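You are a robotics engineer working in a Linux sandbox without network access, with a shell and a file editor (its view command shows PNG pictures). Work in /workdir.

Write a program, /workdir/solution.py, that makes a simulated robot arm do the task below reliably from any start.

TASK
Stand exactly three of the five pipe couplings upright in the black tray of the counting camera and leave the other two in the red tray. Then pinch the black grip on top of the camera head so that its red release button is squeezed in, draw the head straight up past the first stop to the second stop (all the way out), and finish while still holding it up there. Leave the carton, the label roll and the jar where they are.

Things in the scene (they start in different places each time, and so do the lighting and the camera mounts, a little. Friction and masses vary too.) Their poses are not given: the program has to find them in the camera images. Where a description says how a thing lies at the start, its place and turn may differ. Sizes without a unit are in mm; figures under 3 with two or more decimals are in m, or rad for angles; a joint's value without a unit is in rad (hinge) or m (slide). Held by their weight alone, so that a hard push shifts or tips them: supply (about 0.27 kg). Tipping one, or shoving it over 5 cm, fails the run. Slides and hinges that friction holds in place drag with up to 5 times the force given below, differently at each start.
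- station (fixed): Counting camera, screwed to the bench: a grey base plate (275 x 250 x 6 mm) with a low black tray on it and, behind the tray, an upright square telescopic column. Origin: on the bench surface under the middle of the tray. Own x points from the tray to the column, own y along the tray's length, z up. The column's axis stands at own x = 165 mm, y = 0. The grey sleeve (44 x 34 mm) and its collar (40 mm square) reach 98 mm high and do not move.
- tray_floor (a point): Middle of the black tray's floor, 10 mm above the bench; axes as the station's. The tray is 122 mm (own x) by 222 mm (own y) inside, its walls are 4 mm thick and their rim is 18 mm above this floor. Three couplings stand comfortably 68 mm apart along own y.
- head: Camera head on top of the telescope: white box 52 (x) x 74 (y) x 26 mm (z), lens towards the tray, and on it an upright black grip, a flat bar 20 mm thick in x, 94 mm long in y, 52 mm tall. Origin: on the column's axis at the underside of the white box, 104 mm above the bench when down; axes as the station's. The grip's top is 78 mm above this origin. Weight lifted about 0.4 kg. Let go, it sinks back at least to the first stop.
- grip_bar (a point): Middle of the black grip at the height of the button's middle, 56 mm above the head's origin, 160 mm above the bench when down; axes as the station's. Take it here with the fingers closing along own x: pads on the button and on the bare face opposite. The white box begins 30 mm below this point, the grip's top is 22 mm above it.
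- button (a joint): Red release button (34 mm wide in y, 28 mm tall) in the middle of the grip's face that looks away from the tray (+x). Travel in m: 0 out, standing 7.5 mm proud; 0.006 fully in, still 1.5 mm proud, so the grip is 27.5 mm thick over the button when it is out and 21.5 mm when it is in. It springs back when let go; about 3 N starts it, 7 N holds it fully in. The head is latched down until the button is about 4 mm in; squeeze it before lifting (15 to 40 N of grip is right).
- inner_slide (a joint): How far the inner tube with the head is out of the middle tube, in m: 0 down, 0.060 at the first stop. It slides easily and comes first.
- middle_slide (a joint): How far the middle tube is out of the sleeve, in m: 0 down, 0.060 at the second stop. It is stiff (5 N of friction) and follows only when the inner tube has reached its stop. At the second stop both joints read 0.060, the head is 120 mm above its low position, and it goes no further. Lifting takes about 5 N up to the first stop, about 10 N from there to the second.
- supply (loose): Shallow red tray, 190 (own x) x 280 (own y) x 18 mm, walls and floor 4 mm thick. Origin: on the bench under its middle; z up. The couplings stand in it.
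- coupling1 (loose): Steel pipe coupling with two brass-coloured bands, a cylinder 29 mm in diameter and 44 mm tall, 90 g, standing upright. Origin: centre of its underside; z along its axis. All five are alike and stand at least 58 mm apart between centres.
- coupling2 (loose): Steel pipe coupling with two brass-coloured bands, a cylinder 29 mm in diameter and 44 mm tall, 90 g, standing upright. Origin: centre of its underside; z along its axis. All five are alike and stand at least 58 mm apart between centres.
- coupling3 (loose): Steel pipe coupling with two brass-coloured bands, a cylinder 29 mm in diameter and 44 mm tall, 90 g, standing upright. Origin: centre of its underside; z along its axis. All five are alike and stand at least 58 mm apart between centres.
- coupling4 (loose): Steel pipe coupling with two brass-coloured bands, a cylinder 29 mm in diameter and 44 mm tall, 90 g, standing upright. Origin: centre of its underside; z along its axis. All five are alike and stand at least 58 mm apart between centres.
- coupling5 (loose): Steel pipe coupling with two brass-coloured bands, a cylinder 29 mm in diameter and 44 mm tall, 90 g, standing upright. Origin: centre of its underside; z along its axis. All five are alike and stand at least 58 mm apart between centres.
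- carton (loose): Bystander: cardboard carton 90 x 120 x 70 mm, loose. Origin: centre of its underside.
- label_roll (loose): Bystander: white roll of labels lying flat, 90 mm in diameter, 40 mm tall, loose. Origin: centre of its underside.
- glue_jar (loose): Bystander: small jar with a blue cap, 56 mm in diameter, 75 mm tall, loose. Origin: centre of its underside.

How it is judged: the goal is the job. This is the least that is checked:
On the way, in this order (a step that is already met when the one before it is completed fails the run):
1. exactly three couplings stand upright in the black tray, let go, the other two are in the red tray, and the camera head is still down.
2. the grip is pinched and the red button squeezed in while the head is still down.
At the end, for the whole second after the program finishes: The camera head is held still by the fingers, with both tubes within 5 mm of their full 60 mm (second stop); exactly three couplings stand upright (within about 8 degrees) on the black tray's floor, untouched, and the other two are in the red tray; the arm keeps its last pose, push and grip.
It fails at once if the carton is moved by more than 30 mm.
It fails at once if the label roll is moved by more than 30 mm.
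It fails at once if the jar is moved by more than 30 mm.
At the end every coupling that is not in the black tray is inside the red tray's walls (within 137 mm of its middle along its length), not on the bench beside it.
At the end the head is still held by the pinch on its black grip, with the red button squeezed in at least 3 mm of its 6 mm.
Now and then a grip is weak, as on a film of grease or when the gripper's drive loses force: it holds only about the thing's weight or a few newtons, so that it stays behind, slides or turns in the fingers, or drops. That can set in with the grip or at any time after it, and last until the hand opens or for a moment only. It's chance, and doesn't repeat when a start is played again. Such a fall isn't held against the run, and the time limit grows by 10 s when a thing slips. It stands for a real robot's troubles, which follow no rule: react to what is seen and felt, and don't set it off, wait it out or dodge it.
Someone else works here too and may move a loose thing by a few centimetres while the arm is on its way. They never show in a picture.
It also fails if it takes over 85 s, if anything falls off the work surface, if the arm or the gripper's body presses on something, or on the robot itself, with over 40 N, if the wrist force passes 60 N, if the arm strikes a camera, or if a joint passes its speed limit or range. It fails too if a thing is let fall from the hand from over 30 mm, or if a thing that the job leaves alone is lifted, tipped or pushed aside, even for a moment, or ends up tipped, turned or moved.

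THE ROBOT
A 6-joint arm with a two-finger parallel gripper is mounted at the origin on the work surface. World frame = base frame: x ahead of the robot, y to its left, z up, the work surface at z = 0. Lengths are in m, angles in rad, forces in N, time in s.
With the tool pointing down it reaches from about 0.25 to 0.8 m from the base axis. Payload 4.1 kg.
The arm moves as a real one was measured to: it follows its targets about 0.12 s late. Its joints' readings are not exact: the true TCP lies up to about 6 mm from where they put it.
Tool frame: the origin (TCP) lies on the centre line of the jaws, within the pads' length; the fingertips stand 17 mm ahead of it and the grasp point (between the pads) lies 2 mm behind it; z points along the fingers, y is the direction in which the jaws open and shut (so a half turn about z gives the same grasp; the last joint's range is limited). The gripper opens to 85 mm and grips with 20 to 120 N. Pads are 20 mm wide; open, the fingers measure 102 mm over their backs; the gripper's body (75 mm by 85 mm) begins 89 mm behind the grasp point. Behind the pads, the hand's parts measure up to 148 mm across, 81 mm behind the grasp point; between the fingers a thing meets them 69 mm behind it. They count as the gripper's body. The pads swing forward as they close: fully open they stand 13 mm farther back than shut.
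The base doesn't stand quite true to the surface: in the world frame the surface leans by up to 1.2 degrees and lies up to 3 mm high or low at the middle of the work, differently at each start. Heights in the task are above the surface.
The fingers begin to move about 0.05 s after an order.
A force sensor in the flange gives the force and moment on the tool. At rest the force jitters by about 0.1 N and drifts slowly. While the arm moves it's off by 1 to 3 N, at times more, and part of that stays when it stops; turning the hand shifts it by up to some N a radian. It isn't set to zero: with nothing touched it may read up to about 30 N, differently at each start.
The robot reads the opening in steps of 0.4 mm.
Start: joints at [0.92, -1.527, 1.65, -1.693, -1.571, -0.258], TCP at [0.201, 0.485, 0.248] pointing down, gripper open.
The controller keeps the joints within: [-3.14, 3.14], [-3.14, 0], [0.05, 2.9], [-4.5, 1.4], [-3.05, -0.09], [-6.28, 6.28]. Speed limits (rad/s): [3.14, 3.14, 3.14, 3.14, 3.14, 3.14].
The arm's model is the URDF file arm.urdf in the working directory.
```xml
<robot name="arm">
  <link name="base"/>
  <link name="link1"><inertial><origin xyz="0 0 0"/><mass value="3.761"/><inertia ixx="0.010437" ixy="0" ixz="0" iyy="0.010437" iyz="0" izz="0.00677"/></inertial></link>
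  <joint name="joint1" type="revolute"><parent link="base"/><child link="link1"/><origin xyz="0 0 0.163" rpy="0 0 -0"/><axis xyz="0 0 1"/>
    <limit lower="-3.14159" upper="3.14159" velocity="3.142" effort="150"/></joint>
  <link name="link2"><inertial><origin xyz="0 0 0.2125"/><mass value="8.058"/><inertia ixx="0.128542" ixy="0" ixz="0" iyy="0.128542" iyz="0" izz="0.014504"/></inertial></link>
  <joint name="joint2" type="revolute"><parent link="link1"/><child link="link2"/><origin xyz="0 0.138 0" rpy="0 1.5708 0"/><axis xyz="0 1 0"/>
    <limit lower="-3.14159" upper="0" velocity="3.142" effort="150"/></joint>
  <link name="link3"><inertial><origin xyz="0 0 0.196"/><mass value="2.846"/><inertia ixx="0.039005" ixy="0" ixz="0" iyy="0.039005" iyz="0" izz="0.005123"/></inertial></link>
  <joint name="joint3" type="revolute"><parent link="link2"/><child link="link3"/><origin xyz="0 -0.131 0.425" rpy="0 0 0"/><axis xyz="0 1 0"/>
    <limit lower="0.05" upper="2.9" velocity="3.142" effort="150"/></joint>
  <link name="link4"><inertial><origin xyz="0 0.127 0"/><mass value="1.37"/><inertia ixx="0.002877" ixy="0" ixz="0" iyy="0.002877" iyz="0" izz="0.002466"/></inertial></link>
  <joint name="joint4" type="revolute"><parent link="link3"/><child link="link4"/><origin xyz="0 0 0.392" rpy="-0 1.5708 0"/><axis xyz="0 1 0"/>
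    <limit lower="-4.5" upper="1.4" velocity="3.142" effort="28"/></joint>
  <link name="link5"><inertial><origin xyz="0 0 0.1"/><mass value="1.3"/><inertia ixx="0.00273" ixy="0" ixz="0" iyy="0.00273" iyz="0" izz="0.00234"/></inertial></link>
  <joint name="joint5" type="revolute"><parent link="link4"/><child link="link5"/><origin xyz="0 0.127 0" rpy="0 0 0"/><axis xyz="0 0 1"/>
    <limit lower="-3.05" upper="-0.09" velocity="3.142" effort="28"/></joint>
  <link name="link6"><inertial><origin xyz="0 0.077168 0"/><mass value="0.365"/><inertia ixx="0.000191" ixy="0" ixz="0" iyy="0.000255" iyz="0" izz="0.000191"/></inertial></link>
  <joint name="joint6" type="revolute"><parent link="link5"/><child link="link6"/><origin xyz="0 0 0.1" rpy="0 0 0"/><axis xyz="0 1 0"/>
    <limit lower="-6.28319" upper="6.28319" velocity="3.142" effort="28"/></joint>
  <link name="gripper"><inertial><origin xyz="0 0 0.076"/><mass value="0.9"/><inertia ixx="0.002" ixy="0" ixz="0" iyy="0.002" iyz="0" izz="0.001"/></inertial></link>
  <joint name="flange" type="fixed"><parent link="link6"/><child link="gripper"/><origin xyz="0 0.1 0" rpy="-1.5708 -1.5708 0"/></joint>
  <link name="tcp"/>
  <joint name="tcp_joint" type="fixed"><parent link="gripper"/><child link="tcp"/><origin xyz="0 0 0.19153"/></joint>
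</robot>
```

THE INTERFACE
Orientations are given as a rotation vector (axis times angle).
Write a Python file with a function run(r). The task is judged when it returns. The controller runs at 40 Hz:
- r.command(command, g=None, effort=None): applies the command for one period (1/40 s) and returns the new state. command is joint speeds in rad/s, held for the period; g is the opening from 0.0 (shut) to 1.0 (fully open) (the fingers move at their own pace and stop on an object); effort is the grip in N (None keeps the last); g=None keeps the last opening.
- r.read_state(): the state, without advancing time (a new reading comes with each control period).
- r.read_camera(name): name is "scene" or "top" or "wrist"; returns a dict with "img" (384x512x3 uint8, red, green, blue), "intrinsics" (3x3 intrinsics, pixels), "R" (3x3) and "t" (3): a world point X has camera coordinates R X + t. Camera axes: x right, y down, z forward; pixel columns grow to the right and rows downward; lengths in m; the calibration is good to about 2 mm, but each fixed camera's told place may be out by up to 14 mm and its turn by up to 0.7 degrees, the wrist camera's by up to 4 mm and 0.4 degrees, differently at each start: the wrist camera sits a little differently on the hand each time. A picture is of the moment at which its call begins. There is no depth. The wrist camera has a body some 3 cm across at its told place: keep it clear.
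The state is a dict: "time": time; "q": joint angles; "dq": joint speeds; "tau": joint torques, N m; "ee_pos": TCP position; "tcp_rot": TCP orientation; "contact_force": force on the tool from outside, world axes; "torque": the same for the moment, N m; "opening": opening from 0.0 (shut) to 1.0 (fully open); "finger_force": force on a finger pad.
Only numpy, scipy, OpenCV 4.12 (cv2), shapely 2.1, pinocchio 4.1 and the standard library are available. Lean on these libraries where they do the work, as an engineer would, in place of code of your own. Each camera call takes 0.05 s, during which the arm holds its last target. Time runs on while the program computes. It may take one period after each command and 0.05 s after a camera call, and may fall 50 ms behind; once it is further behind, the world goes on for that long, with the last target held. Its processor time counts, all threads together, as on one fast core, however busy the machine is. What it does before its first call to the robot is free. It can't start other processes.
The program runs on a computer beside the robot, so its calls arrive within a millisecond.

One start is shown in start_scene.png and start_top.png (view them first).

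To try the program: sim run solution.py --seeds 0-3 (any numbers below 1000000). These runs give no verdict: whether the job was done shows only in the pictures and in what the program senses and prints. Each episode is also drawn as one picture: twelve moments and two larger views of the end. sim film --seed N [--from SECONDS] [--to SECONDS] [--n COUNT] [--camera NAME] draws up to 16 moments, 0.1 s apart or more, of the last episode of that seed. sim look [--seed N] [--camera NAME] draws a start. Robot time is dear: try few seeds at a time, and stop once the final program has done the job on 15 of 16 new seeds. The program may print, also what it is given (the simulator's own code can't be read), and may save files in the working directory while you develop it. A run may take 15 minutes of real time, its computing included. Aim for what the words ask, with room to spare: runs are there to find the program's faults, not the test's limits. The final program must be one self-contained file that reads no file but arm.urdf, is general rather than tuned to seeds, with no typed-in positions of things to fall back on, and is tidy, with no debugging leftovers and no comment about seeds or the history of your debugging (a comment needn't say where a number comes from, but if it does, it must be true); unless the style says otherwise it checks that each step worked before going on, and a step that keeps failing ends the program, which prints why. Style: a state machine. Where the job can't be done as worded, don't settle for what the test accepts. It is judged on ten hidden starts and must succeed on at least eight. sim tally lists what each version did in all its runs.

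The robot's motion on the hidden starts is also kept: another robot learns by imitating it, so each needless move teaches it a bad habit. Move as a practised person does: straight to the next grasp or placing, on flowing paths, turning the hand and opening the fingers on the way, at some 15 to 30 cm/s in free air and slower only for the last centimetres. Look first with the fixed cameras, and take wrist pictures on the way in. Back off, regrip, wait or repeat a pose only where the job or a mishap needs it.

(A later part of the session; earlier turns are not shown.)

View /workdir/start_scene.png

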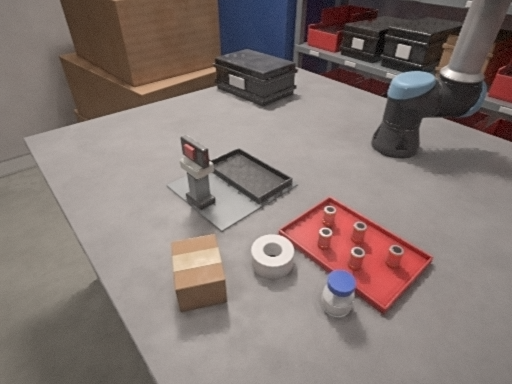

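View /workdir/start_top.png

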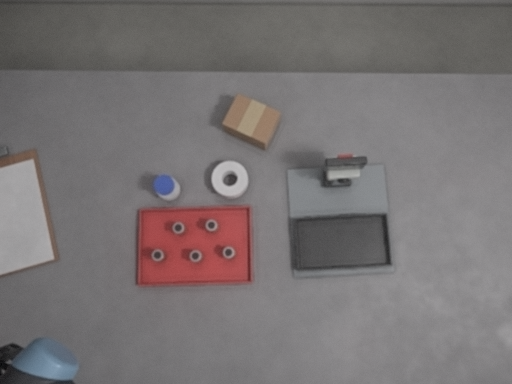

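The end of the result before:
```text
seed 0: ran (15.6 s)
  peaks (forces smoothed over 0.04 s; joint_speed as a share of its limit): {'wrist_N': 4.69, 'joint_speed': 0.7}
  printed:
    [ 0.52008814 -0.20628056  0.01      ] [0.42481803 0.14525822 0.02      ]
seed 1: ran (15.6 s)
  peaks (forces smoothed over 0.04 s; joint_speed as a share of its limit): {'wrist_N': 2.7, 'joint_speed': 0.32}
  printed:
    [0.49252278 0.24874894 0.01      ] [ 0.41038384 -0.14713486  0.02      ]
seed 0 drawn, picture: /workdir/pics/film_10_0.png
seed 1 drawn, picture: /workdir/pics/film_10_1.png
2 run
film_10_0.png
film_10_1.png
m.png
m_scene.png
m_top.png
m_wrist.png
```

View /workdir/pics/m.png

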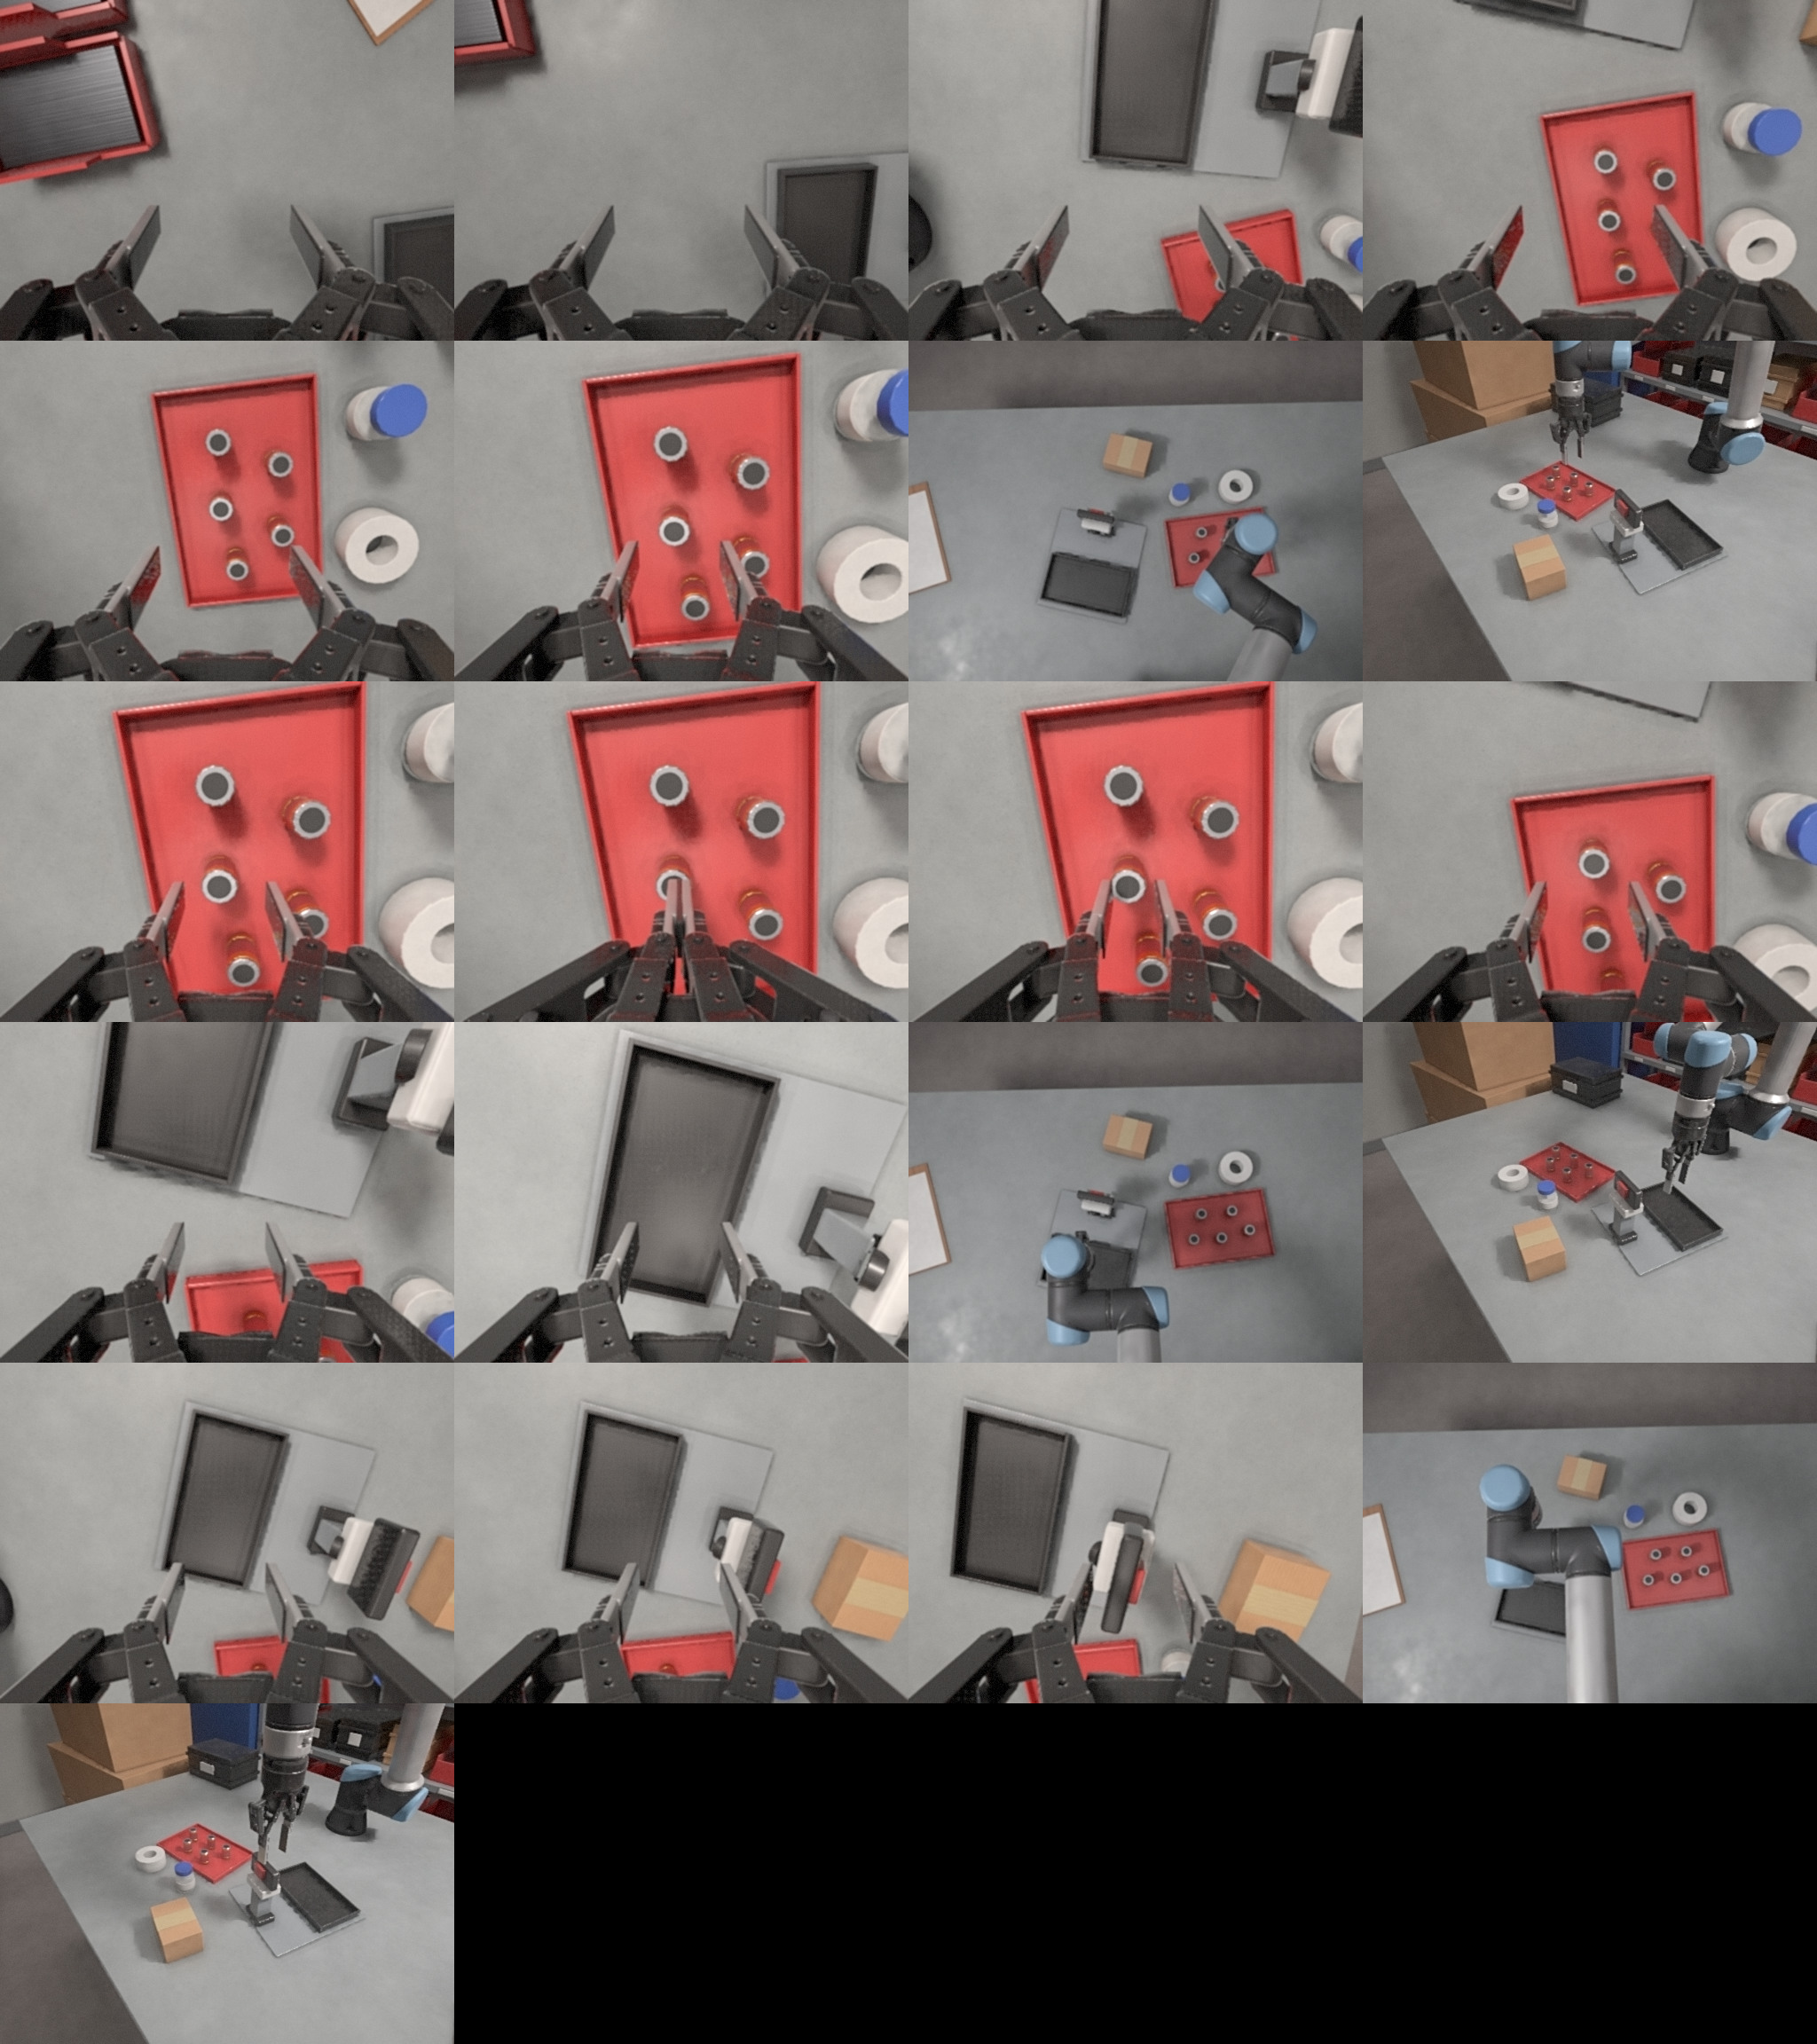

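```bash
cd /workdir; cat > dev/a.py <<'E'
import pickle,cv2,numpy as np,sys
from scipy.spatial.transform import Rotation as Ro
np.set_printoptions(precision=4,suppress=True,linewidth=200)
for k in (0,1):
  top,log,pics=pickle.load(open(f'data/p{k}.pkl','rb'))
  for n,a,c,b in pics:
    if n=='wrist':
        R=Ro.from_rotvec(a['tcp_rot']).as_matrix(); o=-c['R'].T@c['t']
        print(a['time'],b['time'],R.T@(o-a['ee_pos']),Ro.from_matrix(c['R']@R).as_rotvec(),a['opening'])
print(c['R']@R)
top,log,pics=pickle.load(open(f'data/p0.pkl','rb'))
p=None
for s,q,x,g in log[:330]:
    v=0 if p is None else np.linalg.norm(s['ee_pos']-p['ee_pos'])/(s['time']-p['time'])
    print('%.3f v%.3f dq1 %.3f'%(s['time'],v,s['dq'][0]),(s['ee_pos']-x[:3])*1000,s['contact_force'].round(1),g,round(s['opening'],3),round(s['finger_force'],1)); p=s
z=[cv2.resize(pics[i][2]['img'][...,::-1],None,fx=2,fy=2,interpolation=cv2.INTER_CUBIC) for i in (0,8,13,18)]
cv2.imwrite('pics/m.png',np.vstack([np.hstack(z[:2]),np.hstack(z[2:])]))
E
python3 dev/a.py | awk 'NR<130 || NR%2==0'
```

View /workdir/pics/m.png

```text
0.05 0.1 [ 0.0748  0.0007 -0.1729] [ 0.2006  0.1994 -1.5611] 1.001592505854801
0.85 0.9 [ 0.0748  0.0007 -0.1729] [ 0.2006  0.1994 -1.5612] 1.001592505854801
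1.4 1.45 [ 0.0748  0.0007 -0.1729] [ 0.2006  0.1994 -1.5612] 1.001592505854801
1.825 1.875 [ 0.0748  0.0007 -0.1729] [ 0.2006  0.1994 -1.5612] 1.001592505854801
2.65 2.7 [ 0.0748  0.0007 -0.1729] [ 0.2006  0.1994 -1.5612] 1.001592505854801
3.9 3.95 [ 0.0748  0.0007 -0.1729] [ 0.2006  0.1994 -1.5612] 0.6512412177985948
4.95 5.0 [ 0.0748  0.0007 -0.1729] [ 0.2006  0.1994 -1.5612] 0.6512412177985948
5.8 5.85 [ 0.0748  0.0007 -0.1729] [ 0.2006  0.1994 -1.5612] 0.0
6.65 6.7 [ 0.0748  0.0007 -0.1729] [ 0.2006  0.1994 -1.5612] 0.33798594847775176
8.65 8.7 [ 0.0748  0.0007 -0.1729] [ 0.2006  0.1994 -1.5612] 0.6512412177985948
9.15 9.2 [ 0.0748  0.0007 -0.1729] [ 0.2006  0.1994 -1.5611] 0.6512412177985948
10.3 10.35 [ 0.0748  0.0007 -0.1729] [ 0.2006  0.1994 -1.5611] 0.6512412177985948
11.65 11.7 [ 0.0748  0.0007 -0.1729] [ 0.2006  0.1994 -1.5612] 0.6512412177985948
12.9 12.95 [ 0.0748  0.0007 -0.1729] [ 0.2006  0.1994 -1.5612] 0.6512412177985948
14.15 14.2 [ 0.0748  0.0007 -0.1729] [ 0.2006  0.1994 -1.5612] 0.6512412177985948
0.05 0.1 [ 0.0748  0.0007 -0.1729] [ 0.2006  0.1994 -1.5611] 1.001592505854801
0.85 0.9 [ 0.0748  0.0007 -0.1729] [ 0.2006  0.1994 -1.5612] 1.001592505854801
1.4 1.45 [ 0.0748  0.0007 -0.1729] [ 0.2006  0.1994 -1.5612] 1.001592505854801
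1.825 1.875 [ 0.0748  0.0007 -0.1729] [ 0.2006  0.1994 -1.5612] 1.001592505854801
2.65 2.7 [ 0.0748  0.0007 -0.1729] [ 0.2006  0.1994 -1.5612] 1.001592505854801
3.9 3.95 [ 0.0748  0.0007 -0.1729] [ 0.2006  0.1994 -1.5612] 0.6512412177985948
4.95 5.0 [ 0.0748  0.0007 -0.1729] [ 0.2006  0.1994 -1.5612] 0.6512412177985948
5.8 5.85 [ 0.0748  0.0007 -0.1729] [ 0.2006  0.1994 -1.5612] 0.0
6.65 6.7 [ 0.0748  0.0007 -0.1729] [ 0.2006  0.1994 -1.5612] 0.33798594847775176
8.65 8.7 [ 0.0748  0.0007 -0.1729] [ 0.2006  0.1994 -1.5612] 0.6512412177985948
9.15 9.2 [ 0.0748  0.0007 -0.1729] [ 0.2006  0.1994 -1.5612] 0.6512412177985948
10.3 10.35 [ 0.0748  0.0007 -0.1729] [ 0.2006  0.1994 -1.5612] 0.6512412177985948
11.65 11.7 [ 0.0748  0.0007 -0.1729] [ 0.2006  0.1994 -1.5612] 0.6512412177985948
12.9 12.95 [ 0.0748  0.0007 -0.1729] [ 0.2006  0.1994 -1.5612] 0.6512412177985948
14.15 14.2 [ 0.0748  0.0007 -0.1729] [ 0.2006  0.1994 -1.5612] 0.6512412177985948
[[ 0.6746 -0.7379 -0.0194]
 [ 0.4644  0.4039  0.7881]
 [-0.5738 -0.5407  0.6152]]
0.125 v0.000 dq1 -0.001 [-0.0083  0.0154  0.0009] [  8.9  17.  -28.6] None 1.002 0.0
0.150 v0.000 dq1 -0.000 [-0.0441  0.1032  0.0133] [  8.8  17.3 -28.7] None 1.002 0.0
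0.175 v0.001 dq1 -0.004 [-0.1323  0.3354  0.0283] [  8.9  17.3 -28.6] None 1.002 0.0
0.200 v0.002 dq1 -0.007 [-0.2912  0.7532  0.0591] [  8.5  17.2 -29. ] None 1.002 0.0
0.225 v0.003 dq1 -0.010 [-0.5682  1.4042  0.1124] [  8.9  17.4 -28.9] None 1.002 0.0
0.250 v0.008 dq1 -0.019 [-0.9472  2.2861  0.1589] [  8.6  17.2 -28.7] None 1.002 0.0
0.275 v0.014 dq1 -0.031 [-1.4146  3.4011  0.2407] [  8.7  17.2 -28.7] None 1.002 0.0
0.300 v0.023 dq1 -0.048 [-1.9826  4.7501  0.3229] [  8.2  17.5 -28.5] None 1.002 0.0
0.325 v0.034 dq1 -0.069 [-2.6474  6.2953  0.4092] [  8.4  17.7 -28.3] None 1.002 0.0
0.350 v0.048 dq1 -0.095 [-3.3998  8.0355  0.4852] [  8.4  18.8 -28.2] None 1.002 0.0
0.375 v0.062 dq1 -0.122 [-4.1933  9.9924  0.6393] [  7.8  18.6 -27.7] None 1.002 0.0
0.400 v0.079 dq1 -0.151 [-5.0652 12.1039  0.7949] [  7.8  18.2 -28.1] None 1.002 0.0
0.425 v0.098 dq1 -0.191 [-5.9895 14.3513  0.9511] [  7.6  18.2 -28. ] None 1.002 0.0
0.450 v0.119 dq1 -0.225 [-6.9644 16.728   1.1219] [  8.5  18.4 -28.1] None 1.002 0.0
0.475 v0.141 dq1 -0.270 [-7.9773 19.1974  1.2966] [  8.7  18.1 -29.2] None 1.002 0.0
0.500 v0.164 dq1 -0.314 [-9.0273 21.7578  1.4822] [  8.   18.5 -28.3] None 1.002 0.0
0.525 v0.188 dq1 -0.363 [-10.0926  24.3873   1.6688] [  7.9  18.7 -30. ] None 1.002 0.0
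0.550 v0.213 dq1 -0.415 [-11.1601  27.0627   1.8743] [  7.8  18.9 -29.9] None 1.002 0.0
0.575 v0.239 dq1 -0.469 [-12.2488  29.7703   2.0785] [  6.9  19.8 -30. ] None 1.002 0.0
0.600 v0.265 dq1 -0.523 [-13.3279  32.4922   2.2916] [  7.1  18.4 -28.7] None 1.002 0.0
0.625 v0.292 dq1 -0.585 [-14.4007  35.2177   2.5145] [  6.9  19.1 -29.3] None 1.002 0.0
0.650 v0.319 dq1 -0.651 [-15.4495  37.9242   2.7369] [  7.4  20.  -28.4] None 1.002 0.0
0.675 v0.345 dq1 -0.718 [-16.481   40.6006   2.9586] [  6.1  19.2 -28.2] None 1.002 0.0
0.700 v0.372 dq1 -0.788 [-17.4823  43.2317   3.1798] [  6.5  18.5 -28.6] None 1.002 0.0
0.725 v0.398 dq1 -0.856 [-18.4514  45.8069   3.4024] [  6.5  17.2 -28.8] None 1.002 0.0
0.750 v0.424 dq1 -0.928 [-19.3901  48.3108   3.6171] [  5.7  17.5 -27.6] None 1.002 0.0
0.775 v0.449 dq1 -1.009 [-20.294   50.7255   3.8212] [  5.8  18.9 -27.6] None 1.002 0.0
0.800 v0.474 dq1 -1.086 [-21.1533  53.0556   4.024 ] [  6.7  19.  -29.4] None 1.002 0.0
0.825 v0.497 dq1 -1.168 [-21.9443  55.3038   4.2236] [  6.2  18.  -28.4] None 1.002 0.0
0.850 v0.520 dq1 -1.241 [-22.6917  57.4303   4.4082] [  7.8  17.  -28.3] None 1.002 0.0
0.925 v0.500 dq1 -0.925 [-14.2923  37.3542   2.9447] [  9.9  11.9 -30.3] None 1.002 0.0
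0.950 v0.355 dq1 -0.893 [-17.2137  43.8802   3.3829] [  6.3  17.3 -29.7] None 1.002 0.0
0.975 v0.370 dq1 -1.029 [-20.0091  50.4255   3.873 ] [  4.8  19.8 -29.1] None 1.002 0.0
1.000 v0.428 dq1 -1.202 [-22.2441  55.9474   4.2873] [  6.3  20.7 -29.4] None 1.002 0.0
1.025 v0.491 dq1 -1.371 [-23.9061  60.2904   4.5869] [  8.6  21.2 -28.6] None 1.002 0.0
1.050 v0.544 dq1 -1.511 [-25.0912  63.6284   4.8034] [  6.5  19.7 -28.2] None 1.002 0.0
1.075 v0.586 dq1 -1.625 [-25.9244  66.1781   4.9542] [  6.4  20.7 -28.3] None 1.002 0.0
1.100 v0.618 dq1 -1.718 [-26.4971  68.1164   5.0654] [  6.9  18.7 -29.1] None 1.002 0.0
1.125 v0.641 dq1 -1.781 [-26.8882  69.5896   5.1456] [  6.6  19.4 -28.6] None 1.002 0.0
1.150 v0.659 dq1 -1.831 [-27.109   70.7119   5.2188] [  7.8  18.4 -28.6] None 1.002 0.0
1.175 v0.671 dq1 -1.857 [-27.2896  71.5112   5.2416] [  7.   16.9 -28.6] None 1.002 0.0
1.200 v0.681 dq1 -1.870 [-27.3758  72.0558   5.2467] [  8.2  19.4 -29.4] None 1.002 0.0
1.225 v0.687 dq1 -1.858 [-27.3788  72.3634   5.2512] [  7.2  18.  -28.7] None 1.002 0.0
1.250 v0.691 dq1 -1.844 [-27.3136  72.4597   5.2481] [  6.1  17.8 -28.6] None 1.002 0.0
1.275 v0.692 dq1 -1.806 [-27.1753  72.3521   5.1929] [  5.7  17.5 -28.7] None 1.002 0.0
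1.300 v0.692 dq1 -1.765 [-26.9721  72.0335   5.2238] [  4.6  17.2 -29.1] None 1.002 0.0
1.325 v0.690 dq1 -1.712 [-26.7548  71.5174   5.1795] [  5.   17.7 -29.2] None 1.002 0.0
1.350 v0.686 dq1 -1.648 [-26.4734  70.8081   5.136 ] [  5.6  18.8 -31. ] None 1.002 0.0
1.375 v0.680 dq1 -1.579 [-26.1395  69.9036   5.0916] [  6.2  19.2 -30.3] None 1.002 0.0
1.400 v0.673 dq1 -1.504 [-25.7386  68.8111   5.046 ] [  6.3  19.4 -29.4] None 1.002 0.0
1.475 v0.599 dq1 -0.917 [-15.0054  41.2439   3.0337] [  8.7  11.7 -28.8] None 1.002 0.0
1.500 v0.409 dq1 -0.792 [-17.2355  45.2883   3.1658] [  6.   18.4 -28.9] None 1.002 0.0
1.525 v0.397 dq1 -0.799 [-19.2032  49.2347   3.4398] [  3.8  19.9 -28.2] None 1.002 0.0
1.550 v0.431 dq1 -0.832 [-20.4587  52.0027   3.7228] [  4.5  20.2 -28.3] None 1.002 0.0
1.575 v0.468 dq1 -0.851 [-21.0385  53.4592   3.9517] [  4.3  19.3 -28.6] None 1.002 0.0
1.600 v0.495 dq1 -0.859 [-21.1069  53.779    4.0904] [  5.3  19.7 -28.2] None 1.002 0.0
1.625 v0.509 dq1 -0.841 [-20.8196  53.2243   4.1275] [  5.6  19.  -27.1] None 1.002 0.0
1.650 v0.513 dq1 -0.810 [-20.297   52.0053   4.0934] [  5.9  18.5 -27.3] None 1.002 0.0
1.675 v0.508 dq1 -0.765 [-19.6132  50.3022   3.9974] [  5.2  16.3 -28.7] None 1.002 0.0
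1.700 v0.497 dq1 -0.719 [-18.819   48.2575   3.8469] [  5.6  16.9 -28.8] None 1.002 0.0
1.725 v0.481 dq1 -0.672 [-17.9561  45.9603   3.665 ] [  6.2  17.8 -29.2] None 1.002 0.0
1.750 v0.462 dq1 -0.617 [-17.0194  43.4868   3.4672] [  5.5  17.6 -29.3] None 1.002 0.0
1.775 v0.440 dq1 -0.564 [-16.0515  40.8816   3.2337] [  5.   17.8 -29.2] None 1.002 0.0
1.800 v0.417 dq1 -0.519 [-15.0488  38.1888   2.9993] [  4.6  16.9 -29.1] None 1.002 0.0
1.825 v0.392 dq1 -0.472 [-14.024   35.4423   2.7596] [  5.5  16.5 -28.4] None 1.002 0.0
1.900 v0.319 dq1 -0.266 [-7.5781 18.9699  1.3661] [  6.8  13.8 -28.9] None 1.002 0.0
1.925 v0.203 dq1 -0.214 [-7.9134 19.3497  1.2359] [  6.3  17.1 -28.9] None 1.002 0.0
1.950 v0.184 dq1 -0.207 [-8.0887 19.605   1.213 ] [  5.9  17.7 -29.2] None 1.002 0.0
1.975 v0.186 dq1 -0.205 [-7.9533 19.2591  1.212 ] [  4.7  16.9 -28.7] None 1.002 0.0
2.000 v0.188 dq1 -0.198 [-7.5479 18.2923  1.2   ] [  4.7  17.1 -28.5] None 1.002 0.0
2.025 v0.185 dq1 -0.188 [-6.9467 16.8613  1.149 ] [  5.3  17.5 -29.2] None 1.002 0.0
2.050 v0.176 dq1 -0.178 [-6.2349 15.1352  1.0499] [  6.   16.8 -28.6] None 1.002 0.0
2.075 v0.163 dq1 -0.162 [-5.4668 13.2517  0.9205] [  4.9  16.5 -29. ] None 1.002 0.0
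2.100 v0.146 dq1 -0.140 [-4.6839 11.323   0.7715] [  4.7  16.6 -28.2] None 1.002 0.0
2.125 v0.128 dq1 -0.125 [-3.9155  9.4233  0.6141] [  4.2  16.7 -28.8] None 1.002 0.0
2.150 v0.110 dq1 -0.103 [-3.1895  7.6156  0.4687] [  4.5  17.2 -29.3] None 1.002 0.0
2.175 v0.092 dq1 -0.079 [-2.5162  5.9586  0.3202] [  4.2  16.7 -28.8] None 1.002 0.0
2.200 v0.074 dq1 -0.064 [-1.9169  4.4801  0.2031] [  4.1  16.5 -28.6] None 1.002 0.0
2.225 v0.058 dq1 -0.049 [-1.4104  3.2334  0.1014] [  4.1  16.8 -28.5] None 1.002 0.0
2.250 v0.044 dq1 -0.041 [-0.9964  2.2245  0.0593] [  4.5  16.9 -28.5] None 1.002 0.0
2.275 v0.032 dq1 -0.024 [-0.6861  1.4893  0.0488] [  4.5  17.4 -28.5] None 1.002 0.0
2.300 v0.022 dq1 -0.019 [-0.473   0.9778 -0.0124] [  4.2  17.5 -28.5] None 1.002 0.0
2.325 v0.015 dq1 -0.013 [-0.3205  0.6373 -0.0346] [  4.5  17.2 -28.7] None 1.002 0.0
2.350 v0.010 dq1 -0.006 [-0.2204  0.4055 -0.0496] [  4.5  17.1 -28.6] None 1.002 0.0
2.375 v0.006 dq1 -0.008 [-0.1535  0.2611 -0.0532] [  4.2  17.1 -28.9] None 1.002 0.0
2.400 v0.004 dq1 -0.007 [-0.1032  0.1683 -0.0417] [  4.3  17.6 -28.9] None 1.002 0.0
2.425 v0.003 dq1 -0.005 [-0.0633  0.1033 -0.0269] [  4.2  17.5 -28.9] None 1.002 0.0
2.450 v0.002 dq1 -0.004 [-0.0481  0.0605 -0.0248] [  4.2  17.6 -28.9] None 1.002 0.0
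2.475 v0.001 dq1 -0.001 [-0.0311  0.0397 -0.0145] [  4.3  17.3 -29.1] None 1.002 0.0
2.500 v0.001 dq1 0.002 [-0.0218  0.0249 -0.0096] [  4.2  17.3 -28.6] None 1.002 0.0
2.525 v0.001 dq1 0.001 [-0.0162  0.0128 -0.0104] [  4.2  17.3 -28.8] None 1.002 0.0
2.550 v0.001 dq1 0.004 [-0.0088  0.0072  0.0012] [  4.3  17.3 -29.1] None 1.002 0.0
2.575 v0.000 dq1 -0.002 [-0.0048  0.0041  0.0007] [  4.4  17.3 -28.8] None 1.002 0.0
2.600 v0.000 dq1 -0.000 [-0.0048  0.0041  0.0007] [  4.3  17.5 -28.7] None 1.002 0.0
2.625 v0.000 dq1 -0.002 [-0.0011  0.0013  0.0065] [  4.5  17.1 -28.9] None 1.002 0.0
2.650 v0.000 dq1 0.001 [ 0.0017 -0.0009  0.0077] [  4.6  17.5 -29. ] None 1.002 0.0
2.725 v0.000 dq1 -0.001 [-0.0011  0.0013  0.0298] [  4.3  17.4 -29.2] 0.65 1.002 0.0
2.775 v0.000 dq1 0.001 [ 0.0063 -0.0044  0.5755] [  4.5  17.1 -29.3] 0.65 0.973 0.0
2.825 v0.005 dq1 -0.003 [ 0.0267 -0.0122  2.2167] [  4.4  17.4 -28.8] 0.65 0.886 0.0
2.875 v0.019 dq1 0.002 [ 0.0698 -0.0452  4.9472] [  4.6  17.  -28.6] 0.65 0.8 0.0
2.925 v0.045 dq1 0.001 [ 0.0854 -0.0572  8.3323] [  5.4  17.1 -28.3] 0.65 0.713 0.0
2.975 v0.073 dq1 -0.001 [ 0.1511 -0.1075 11.9852] [  4.7  17.1 -27.6] 0.65 0.651 0.0
3.025 v0.106 dq1 -0.001 [ 0.1989 -0.1362 15.3266] [  4.6  16.4 -26.8] 0.65 0.651 0.0
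3.075 v0.137 dq1 0.001 [ 0.2189 -0.1593 17.892 ] [  4.8  17.9 -27.4] 0.65 0.651 0.0
3.125 v0.159 dq1 -0.003 [ 0.2315 -0.1568 19.5662] [  4.7  17.3 -28.4] 0.65 0.651 0.0
3.175 v0.174 dq1 0.001 [ 0.2129 -0.1547 20.0679] [  4.3  17.  -28.9] 0.65 0.651 0.0
3.225 v0.180 dq1 -0.001 [ 0.1773 -0.1275 19.3389] [  4.6  16.1 -28.1] 0.65 0.651 0.0
3.275 v0.174 dq1 0.001 [ 0.1206 -0.0841 17.4606] [  4.8  17.2 -28.3] 0.65 0.651 0.0
3.325 v0.157 dq1 -0.000 [ 0.0506 -0.0383 14.6426] [  5.4  16.3 -29.3] 0.65 0.651 0.0
3.375 v0.133 dq1 0.001 [-0.0277  0.0138 11.178 ] [  4.1  16.5 -29.6] 0.65 0.651 0.0
3.425 v0.101 dq1 -0.000 [-0.0923  0.0599  7.5218] [  4.2  17.  -29.1] 0.65 0.651 0.0
3.475 v0.067 dq1 0.001 [-0.135   0.0881  4.2792] [  4.5  17.5 -29.2] 0.65 0.651 0.0
3.525 v0.040 dq1 -0.005 [-0.1371  0.0976  1.9627] [  4.8  17.4 -29.5] None 0.651 0.0
3.575 v0.020 dq1 -0.002 [-0.0959  0.066   0.8213] [  4.4  17.2 -29. ] None 0.651 0.0
3.625 v0.008 dq1 -0.005 [-0.0689  0.0454  0.3115] [  4.4  17.2 -29. ] None 0.651 0.0
3.675 v0.003 dq1 -0.002 [-0.0376  0.0292  0.1188] [  4.4  17.4 -28.8] None 0.651 0.0
3.725 v0.001 dq1 -0.002 [-0.012   0.0096  0.0575] [  4.1  17.1 -28.7] None 0.651 0.0
3.775 v0.000 dq1 0.003 [-0.006  0.005  0.027] [  4.4  17.2 -28.8] None 0.651 0.0
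3.825 v0.000 dq1 -0.000 [0.0002 0.0003 0.0191] [  4.1  17.1 -28.8] None 0.651 0.0
3.875 v0.000 dq1 -0.001 [ 0.0009 -0.0003  0.0099] [  4.5  17.  -28.8] None 0.651 0.0
4.075 v0.000 dq1 0.004 [0.0042 0.0016 0.0307] [  4.4  17.2 -28.7] None 0.651 0.0
4.125 v0.001 dq1 -0.001 [ 0.0039 -0.0026  0.5565] [  4.4  17.1 -28.6] None 0.651 0.0
4.175 v0.005 dq1 -0.002 [ 0.0304 -0.0151  2.0888] [  4.4  17.2 -28.3] None 0.651 0.0
4.225 v0.018 dq1 0.000 [ 0.0731 -0.0477  4.444 ] [  4.8  16.8 -28. ] None 0.651 0.0
4.275 v0.039 dq1 0.002 [ 0.1055 -0.0725  7.0798] [  4.9  17.1 -27.6] None 0.651 0.0
4.325 v0.062 dq1 -0.004 [ 0.1265 -0.0808  9.3898] [  4.1  17.2 -28.2] None 0.651 0.0
4.375 v0.085 dq1 0.000 [ 0.1389 -0.0981 10.8839] [  4.   17.7 -28.2] None 0.651 0.0
4.425 v0.096 dq1 0.001 [ 0.1251 -0.0876 11.3589] [  4.1  17.3 -28.4] None 0.651 0.0
4.475 v0.101 dq1 0.001 [ 0.0874 -0.0587 10.6265] [  5.   17.9 -29. ] None 0.651 0.0
4.525 v0.095 dq1 -0.001 [ 0.0266 -0.0199  8.823 ] [  4.8  17.8 -28.9] None 0.651 0.0
4.575 v0.079 dq1 -0.000 [-0.04    0.0233  6.3172] [  4.6  17.4 -29.4] None 0.651 0.0
4.625 v0.056 dq1 0.001 [-0.0867  0.059   3.7475] [  4.6  16.8 -29.1] None 0.651 0.0
4.675 v0.033 dq1 0.001 [-0.0729  0.0407  1.785 ] [  4.4  17.  -29.3] None 0.651 0.0
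4.725 v0.018 dq1 0.001 [-0.0963  0.0708  0.7145] [  4.7  17.3 -28.8] None 0.651 0.0
4.775 v0.007 dq1 -0.001 [-0.0644  0.0419  0.2793] [  4.3  16.9 -28.6] None 0.651 0.0
4.825 v0.003 dq1 -0.001 [-0.0373  0.029   0.1056] [  4.3  17.2 -28.7] None 0.651 0.0
4.875 v0.001 dq1 -0.001 [-0.0175  0.0138  0.0414] [  4.5  17.  -28.6] None 0.651 0.0
4.925 v0.000 dq1 0.000 [-0.0073  0.006   0.0213] [  4.4  17.  -28.7] None 0.651 0.0
5.025 v0.000 dq1 -0.004 [ 0.0028 -0.0017  0.0103] [  4.3  17.3 -28.6] 0.0 0.651 0.0
5.075 v0.000 dq1 0.003 [ 0.0016 -0.0008  0.0125] [  4.6  17.1 -28.7] 0.0 0.622 0.0
5.125 v0.000 dq1 0.003 [-0.0019  0.0019  0.0051] [  4.1  17.1 -28.8] 0.0 0.536 0.0
5.175 v0.000 dq1 -0.001 [ 0.0016 -0.0008  0.0125] [  4.4  17.1 -28.6] 0.0 0.449 0.0
5.225 v0.000 dq1 0.001 [ 0.0016 -0.0008  0.0125] [  4.5  17.3 -28.8] 0.0 0.363 0.0
5.275 v0.000 dq1 0.001 [ 0.0056 -0.0039  0.0115] [  4.4  17.1 -28.6] 0.0 0.272 0.0
5.325 v0.000 dq1 -0.001 [ 0.0009 -0.0002  0.0063] [  4.6  17.2 -28.6] 0.0 0.185 0.0
5.375 v0.000 dq1 0.003 [ 0.0056 -0.0039  0.0115] [  4.5  17.4 -28.6] 0.0 0.099 0.0
5.425 v0.000 dq1 0.001 [ 0.0009 -0.0002  0.0063] [  4.5  17.1 -28.6] 0.0 0.012 0.0
5.475 v0.000 dq1 -0.003 [ 0.0009 -0.0002  0.0063] [  4.4  17.1 -28.6] 0.0 0.0 0.0
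5.525 v0.000 dq1 -0.000 [ 0.0009 -0.0002  0.0063] [  4.4  16.9 -28.7] 0.0 0.0 0.0
5.575 v0.000 dq1 -0.002 [0.003  0.0025 0.0063] [  4.6  17.2 -28.9] 0.0 0.0 0.0
5.625 v0.001 dq1 0.000 [ 0.0009 -0.0002  0.0063] [  4.4  17.4 -28.5] 0.0 0.0 0.0
5.675 v0.000 dq1 0.001 [ 0.0009 -0.0002  0.0063] [  4.7  17.2 -28.5] 0.0 0.0 0.0
5.725 v0.000 dq1 -0.000 [ 0.0056 -0.0039  0.0115] [  4.4  17.1 -28.4] 0.0 0.0 0.0
5.775 v0.000 dq1 0.000 [ 0.0009 -0.0002  0.0063] [  4.5  17.2 -28.2] 0.0 0.0 0.0
5.875 v0.000 dq1 0.002 [ 0.0009 -0.0002  0.0063] [  4.4  17.  -28.5] 0.34 0.0 0.0
5.925 v0.001 dq1 -0.000 [ 0.0063 -0.0044  0.0177] [  4.6  17.3 -28.5] 0.34 0.029 0.0
5.975 v0.000 dq1 0.001 [ 0.0016 -0.0008  0.0125] [  4.4  17.3 -28.4] 0.34 0.111 0.0
6.025 v0.000 dq1 -0.002 [ 0.0009 -0.0002  0.0063] [  4.6  17.2 -28.5] 0.34 0.202 0.0
6.075 v0.000 dq1 -0.001 [ 0.0016 -0.0008  0.0125] [  4.4  17.  -28.4] 0.34 0.289 0.0
6.125 v0.000 dq1 -0.004 [ 0.0009 -0.0002  0.0063] [  4.5  17.1 -28.5] 0.34 0.338 0.0
6.175 v0.000 dq1 -0.001 [0.003  0.0025 0.0063] [  4.5  17.2 -28.6] 0.34 0.338 0.0
6.225 v0.000 dq1 -0.002 [ 0.0009 -0.0002  0.0063] [  4.3  17.1 -28.8] 0.34 0.338 0.0
6.275 v0.000 dq1 0.000 [ 0.0016 -0.0008  0.0125] [  4.5  17.2 -28.4] 0.34 0.338 0.0
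6.325 v0.000 dq1 -0.000 [ 0.0009 -0.0002  0.0063] [  4.5  16.9 -28.5] 0.34 0.338 0.0
6.375 v0.000 dq1 -0.000 [0.0088 0.0015 0.0177] [  4.6  17.3 -28.9] 0.34 0.338 0.0
6.425 v0.000 dq1 -0.001 [ 0.0009 -0.0002  0.0063] [  4.4  17.1 -28.8] 0.34 0.338 0.0
6.475 v0.000 dq1 -0.001 [ 0.0009 -0.0002  0.0063] [  4.4  17.5 -28.3] 0.34 0.338 0.0
6.525 v0.000 dq1 -0.002 [ 0.0009 -0.0002  0.0063] [  4.4  17.2 -28.8] 0.34 0.338 0.0
6.575 v0.000 dq1 0.003 [ 0.0016 -0.0008  0.0125] [  4.4  17.2 -28.7] 0.34 0.338 0.0
6.625 v0.000 dq1 -0.002 [0.003  0.0025 0.0063] [  4.2  17.2 -28.5] 0.34 0.338 0.0
6.725 v0.000 dq1 -0.002 [0.003  0.0025 0.0063] [  4.7  17.  -28.4] 0.65 0.338 0.0
6.775 v0.000 dq1 0.003 [ 0.0036 -0.0024  0.0075] [  4.5  17.  -28.5] 0.65 0.367 0.0
6.825 v0.000 dq1 0.005 [ 0.0035 -0.0066  0.0115] [  4.6  17.3 -28.4] 0.65 0.453 0.0
6.875 v0.000 dq1 0.002 [ 0.0009 -0.0002  0.0063] [  4.3  17.  -28.5] 0.65 0.54 0.0
6.925 v0.000 dq1 0.003 [0.0049 0.001  0.0103] [  4.4  17.4 -28.7] 0.65 0.631 0.0
6.975 v0.000 dq1 -0.002 [0.0041 0.0051 0.0125] [  4.5  17.3 -28.6] 0.65 0.651 0.0
7.025 v0.000 dq1 -0.000 [0.0055 0.0084 0.0063] [  4.6  17.2 -28.7] 0.65 0.651 0.0
7.075 v0.000 dq1 -0.002 [ 0.0016 -0.0008  0.0125] [  4.5  17.2 -28.6] 0.65 0.651 0.0
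7.125 v0.000 dq1 -0.002 [-0.0012  0.0013  0.0113] [  4.4  16.8 -28.6] 0.65 0.651 0.0
7.175 v0.000 dq1 0.000 [ 0.0009 -0.0002  0.0063] [  4.3  17.3 -28.8] 0.65 0.651 0.0
7.225 v0.000 dq1 -0.001 [0.0033 0.0056 0.0063] [  4.4  17.2 -28.5] 0.65 0.651 0.0
7.275 v0.000 dq1 0.000 [0.0041 0.0051 0.0125] [  4.5  17.2 -28.8] 0.65 0.651 0.0
7.325 v0.001 dq1 0.002 [ 0.0009 -0.0002 -0.0175] [  4.6  17.3 -28.4] None 0.651 0.0
7.375 v0.000 dq1 0.001 [-0.0013  0.0014 -0.5416] [  4.9  17.2 -28.7] None 0.651 0.0
7.425 v0.005 dq1 -0.000 [-0.0463  0.0403 -2.0745] [  4.3  17.3 -29.1] None 0.651 0.0
7.475 v0.018 dq1 -0.005 [-0.0738  0.0491 -4.4327] [  4.6  17.3 -29.3] None 0.651 0.0
7.525 v0.039 dq1 -0.002 [-0.1093  0.0685 -7.0696] [  4.8  17.5 -29.4] None 0.651 0.0
7.575 v0.062 dq1 -0.002 [-0.1285  0.0832 -9.418 ] [  4.9  17.6 -29.9] None 0.651 0.0
7.625 v0.083 dq1 0.002 [ -0.1093   0.0685 -10.9521] [  4.3  17.4 -30.2] None 0.651 0.0
7.675 v0.097 dq1 -0.002 [ -0.0594   0.0381 -11.3914] [  3.9  17.3 -29.2] None 0.651 0.0
7.725 v0.102 dq1 0.001 [  0.0038  -0.0103 -10.6419] [  4.   17.6 -29.4] None 0.651 0.0
7.775 v0.096 dq1 0.000 [ 0.0663 -0.0503 -8.8277] [  4.5  17.6 -28.6] None 0.651 0.0
7.825 v0.080 dq1 0.001 [ 0.119  -0.0828 -6.3093] [  4.7  17.5 -28.7] None 0.651 0.0
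7.875 v0.058 dq1 -0.002 [ 0.1419 -0.1004 -3.6789] [  4.8  17.8 -28.1] None 0.651 0.0
7.925 v0.034 dq1 -0.003 [ 0.148  -0.1108 -1.697 ] [  4.6  17.7 -28. ] None 0.651 0.0
7.975 v0.016 dq1 -0.001 [ 0.1529 -0.2435 -0.6791] [  4.3  17.  -28.8] None 0.651 0.0
8.025 v0.007 dq1 0.002 [ 0.2243 -0.7236 -0.2521] [  4.6  16.9 -28.8] None 0.651 0.0
8.075 v0.007 dq1 0.012 [ 0.3753 -1.737  -0.0865] [  4.9  17.4 -28.8] None 0.651 0.0
8.125 v0.016 dq1 0.024 [ 0.6353 -3.2424 -0.0259] [  4.4  17.  -28.7] None 0.651 0.0
8.175 v0.030 dq1 0.044 [ 0.9487 -5.1161 -0.0197] [  4.5  17.  -28.7] None 0.651 0.0
8.225 v0.048 dq1 0.066 [ 1.3103 -7.3043 -0.0707] [  4.4  16.7 -28.2] None 0.651 0.0
8.275 v0.066 dq1 0.096 [ 1.7969 -9.7966 -0.0387] [  4.9  16.5 -28.7] None 0.651 0.0
8.325 v0.089 dq1 0.125 [  2.3024 -12.4499  -0.0306] [  4.7  15.1 -28.1] None 0.651 0.0
8.375 v0.114 dq1 0.160 [  2.8316 -15.1879  -0.0275] [  4.4  15.6 -29. ] None 0.651 0.0
8.425 v0.138 dq1 0.202 [  3.3662 -17.9632  -0.0232] [  4.6  16.  -28.2] None 0.651 0.0
8.475 v0.164 dq1 0.241 [  3.8977 -20.692   -0.0208] [  4.1  16.  -28.2] None 0.651 0.0
8.525 v0.189 dq1 0.287 [  4.4324 -23.3362  -0.0067] [  4.3  17.3 -29.3] None 0.651 0.0
8.575 v0.213 dq1 0.325 [  4.9421 -25.84     0.0048] [  4.9  15.9 -29.7] None 0.651 0.0
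8.625 v0.236 dq1 0.370 [  5.4137 -28.1424   0.0113] [  4.7  14.8 -29.5] None 0.651 0.0
8.725 v0.282 dq1 0.390 [  6.0482 -30.9036   0.0255] [  5.2  20.3 -27.9] None 0.651 0.0
8.775 v0.268 dq1 0.478 [  6.6808 -34.1368   0.0707] [  7.1  15.4 -28.7] None 0.651 0.0
8.825 v0.312 dq1 0.549 [  6.968  -35.2984   0.0642] [  4.7  17.  -30.5] None 0.651 0.0
8.875 v0.323 dq1 0.579 [  7.1241 -35.9019   0.0592] [  4.2  16.7 -30.2] None 0.651 0.0
```

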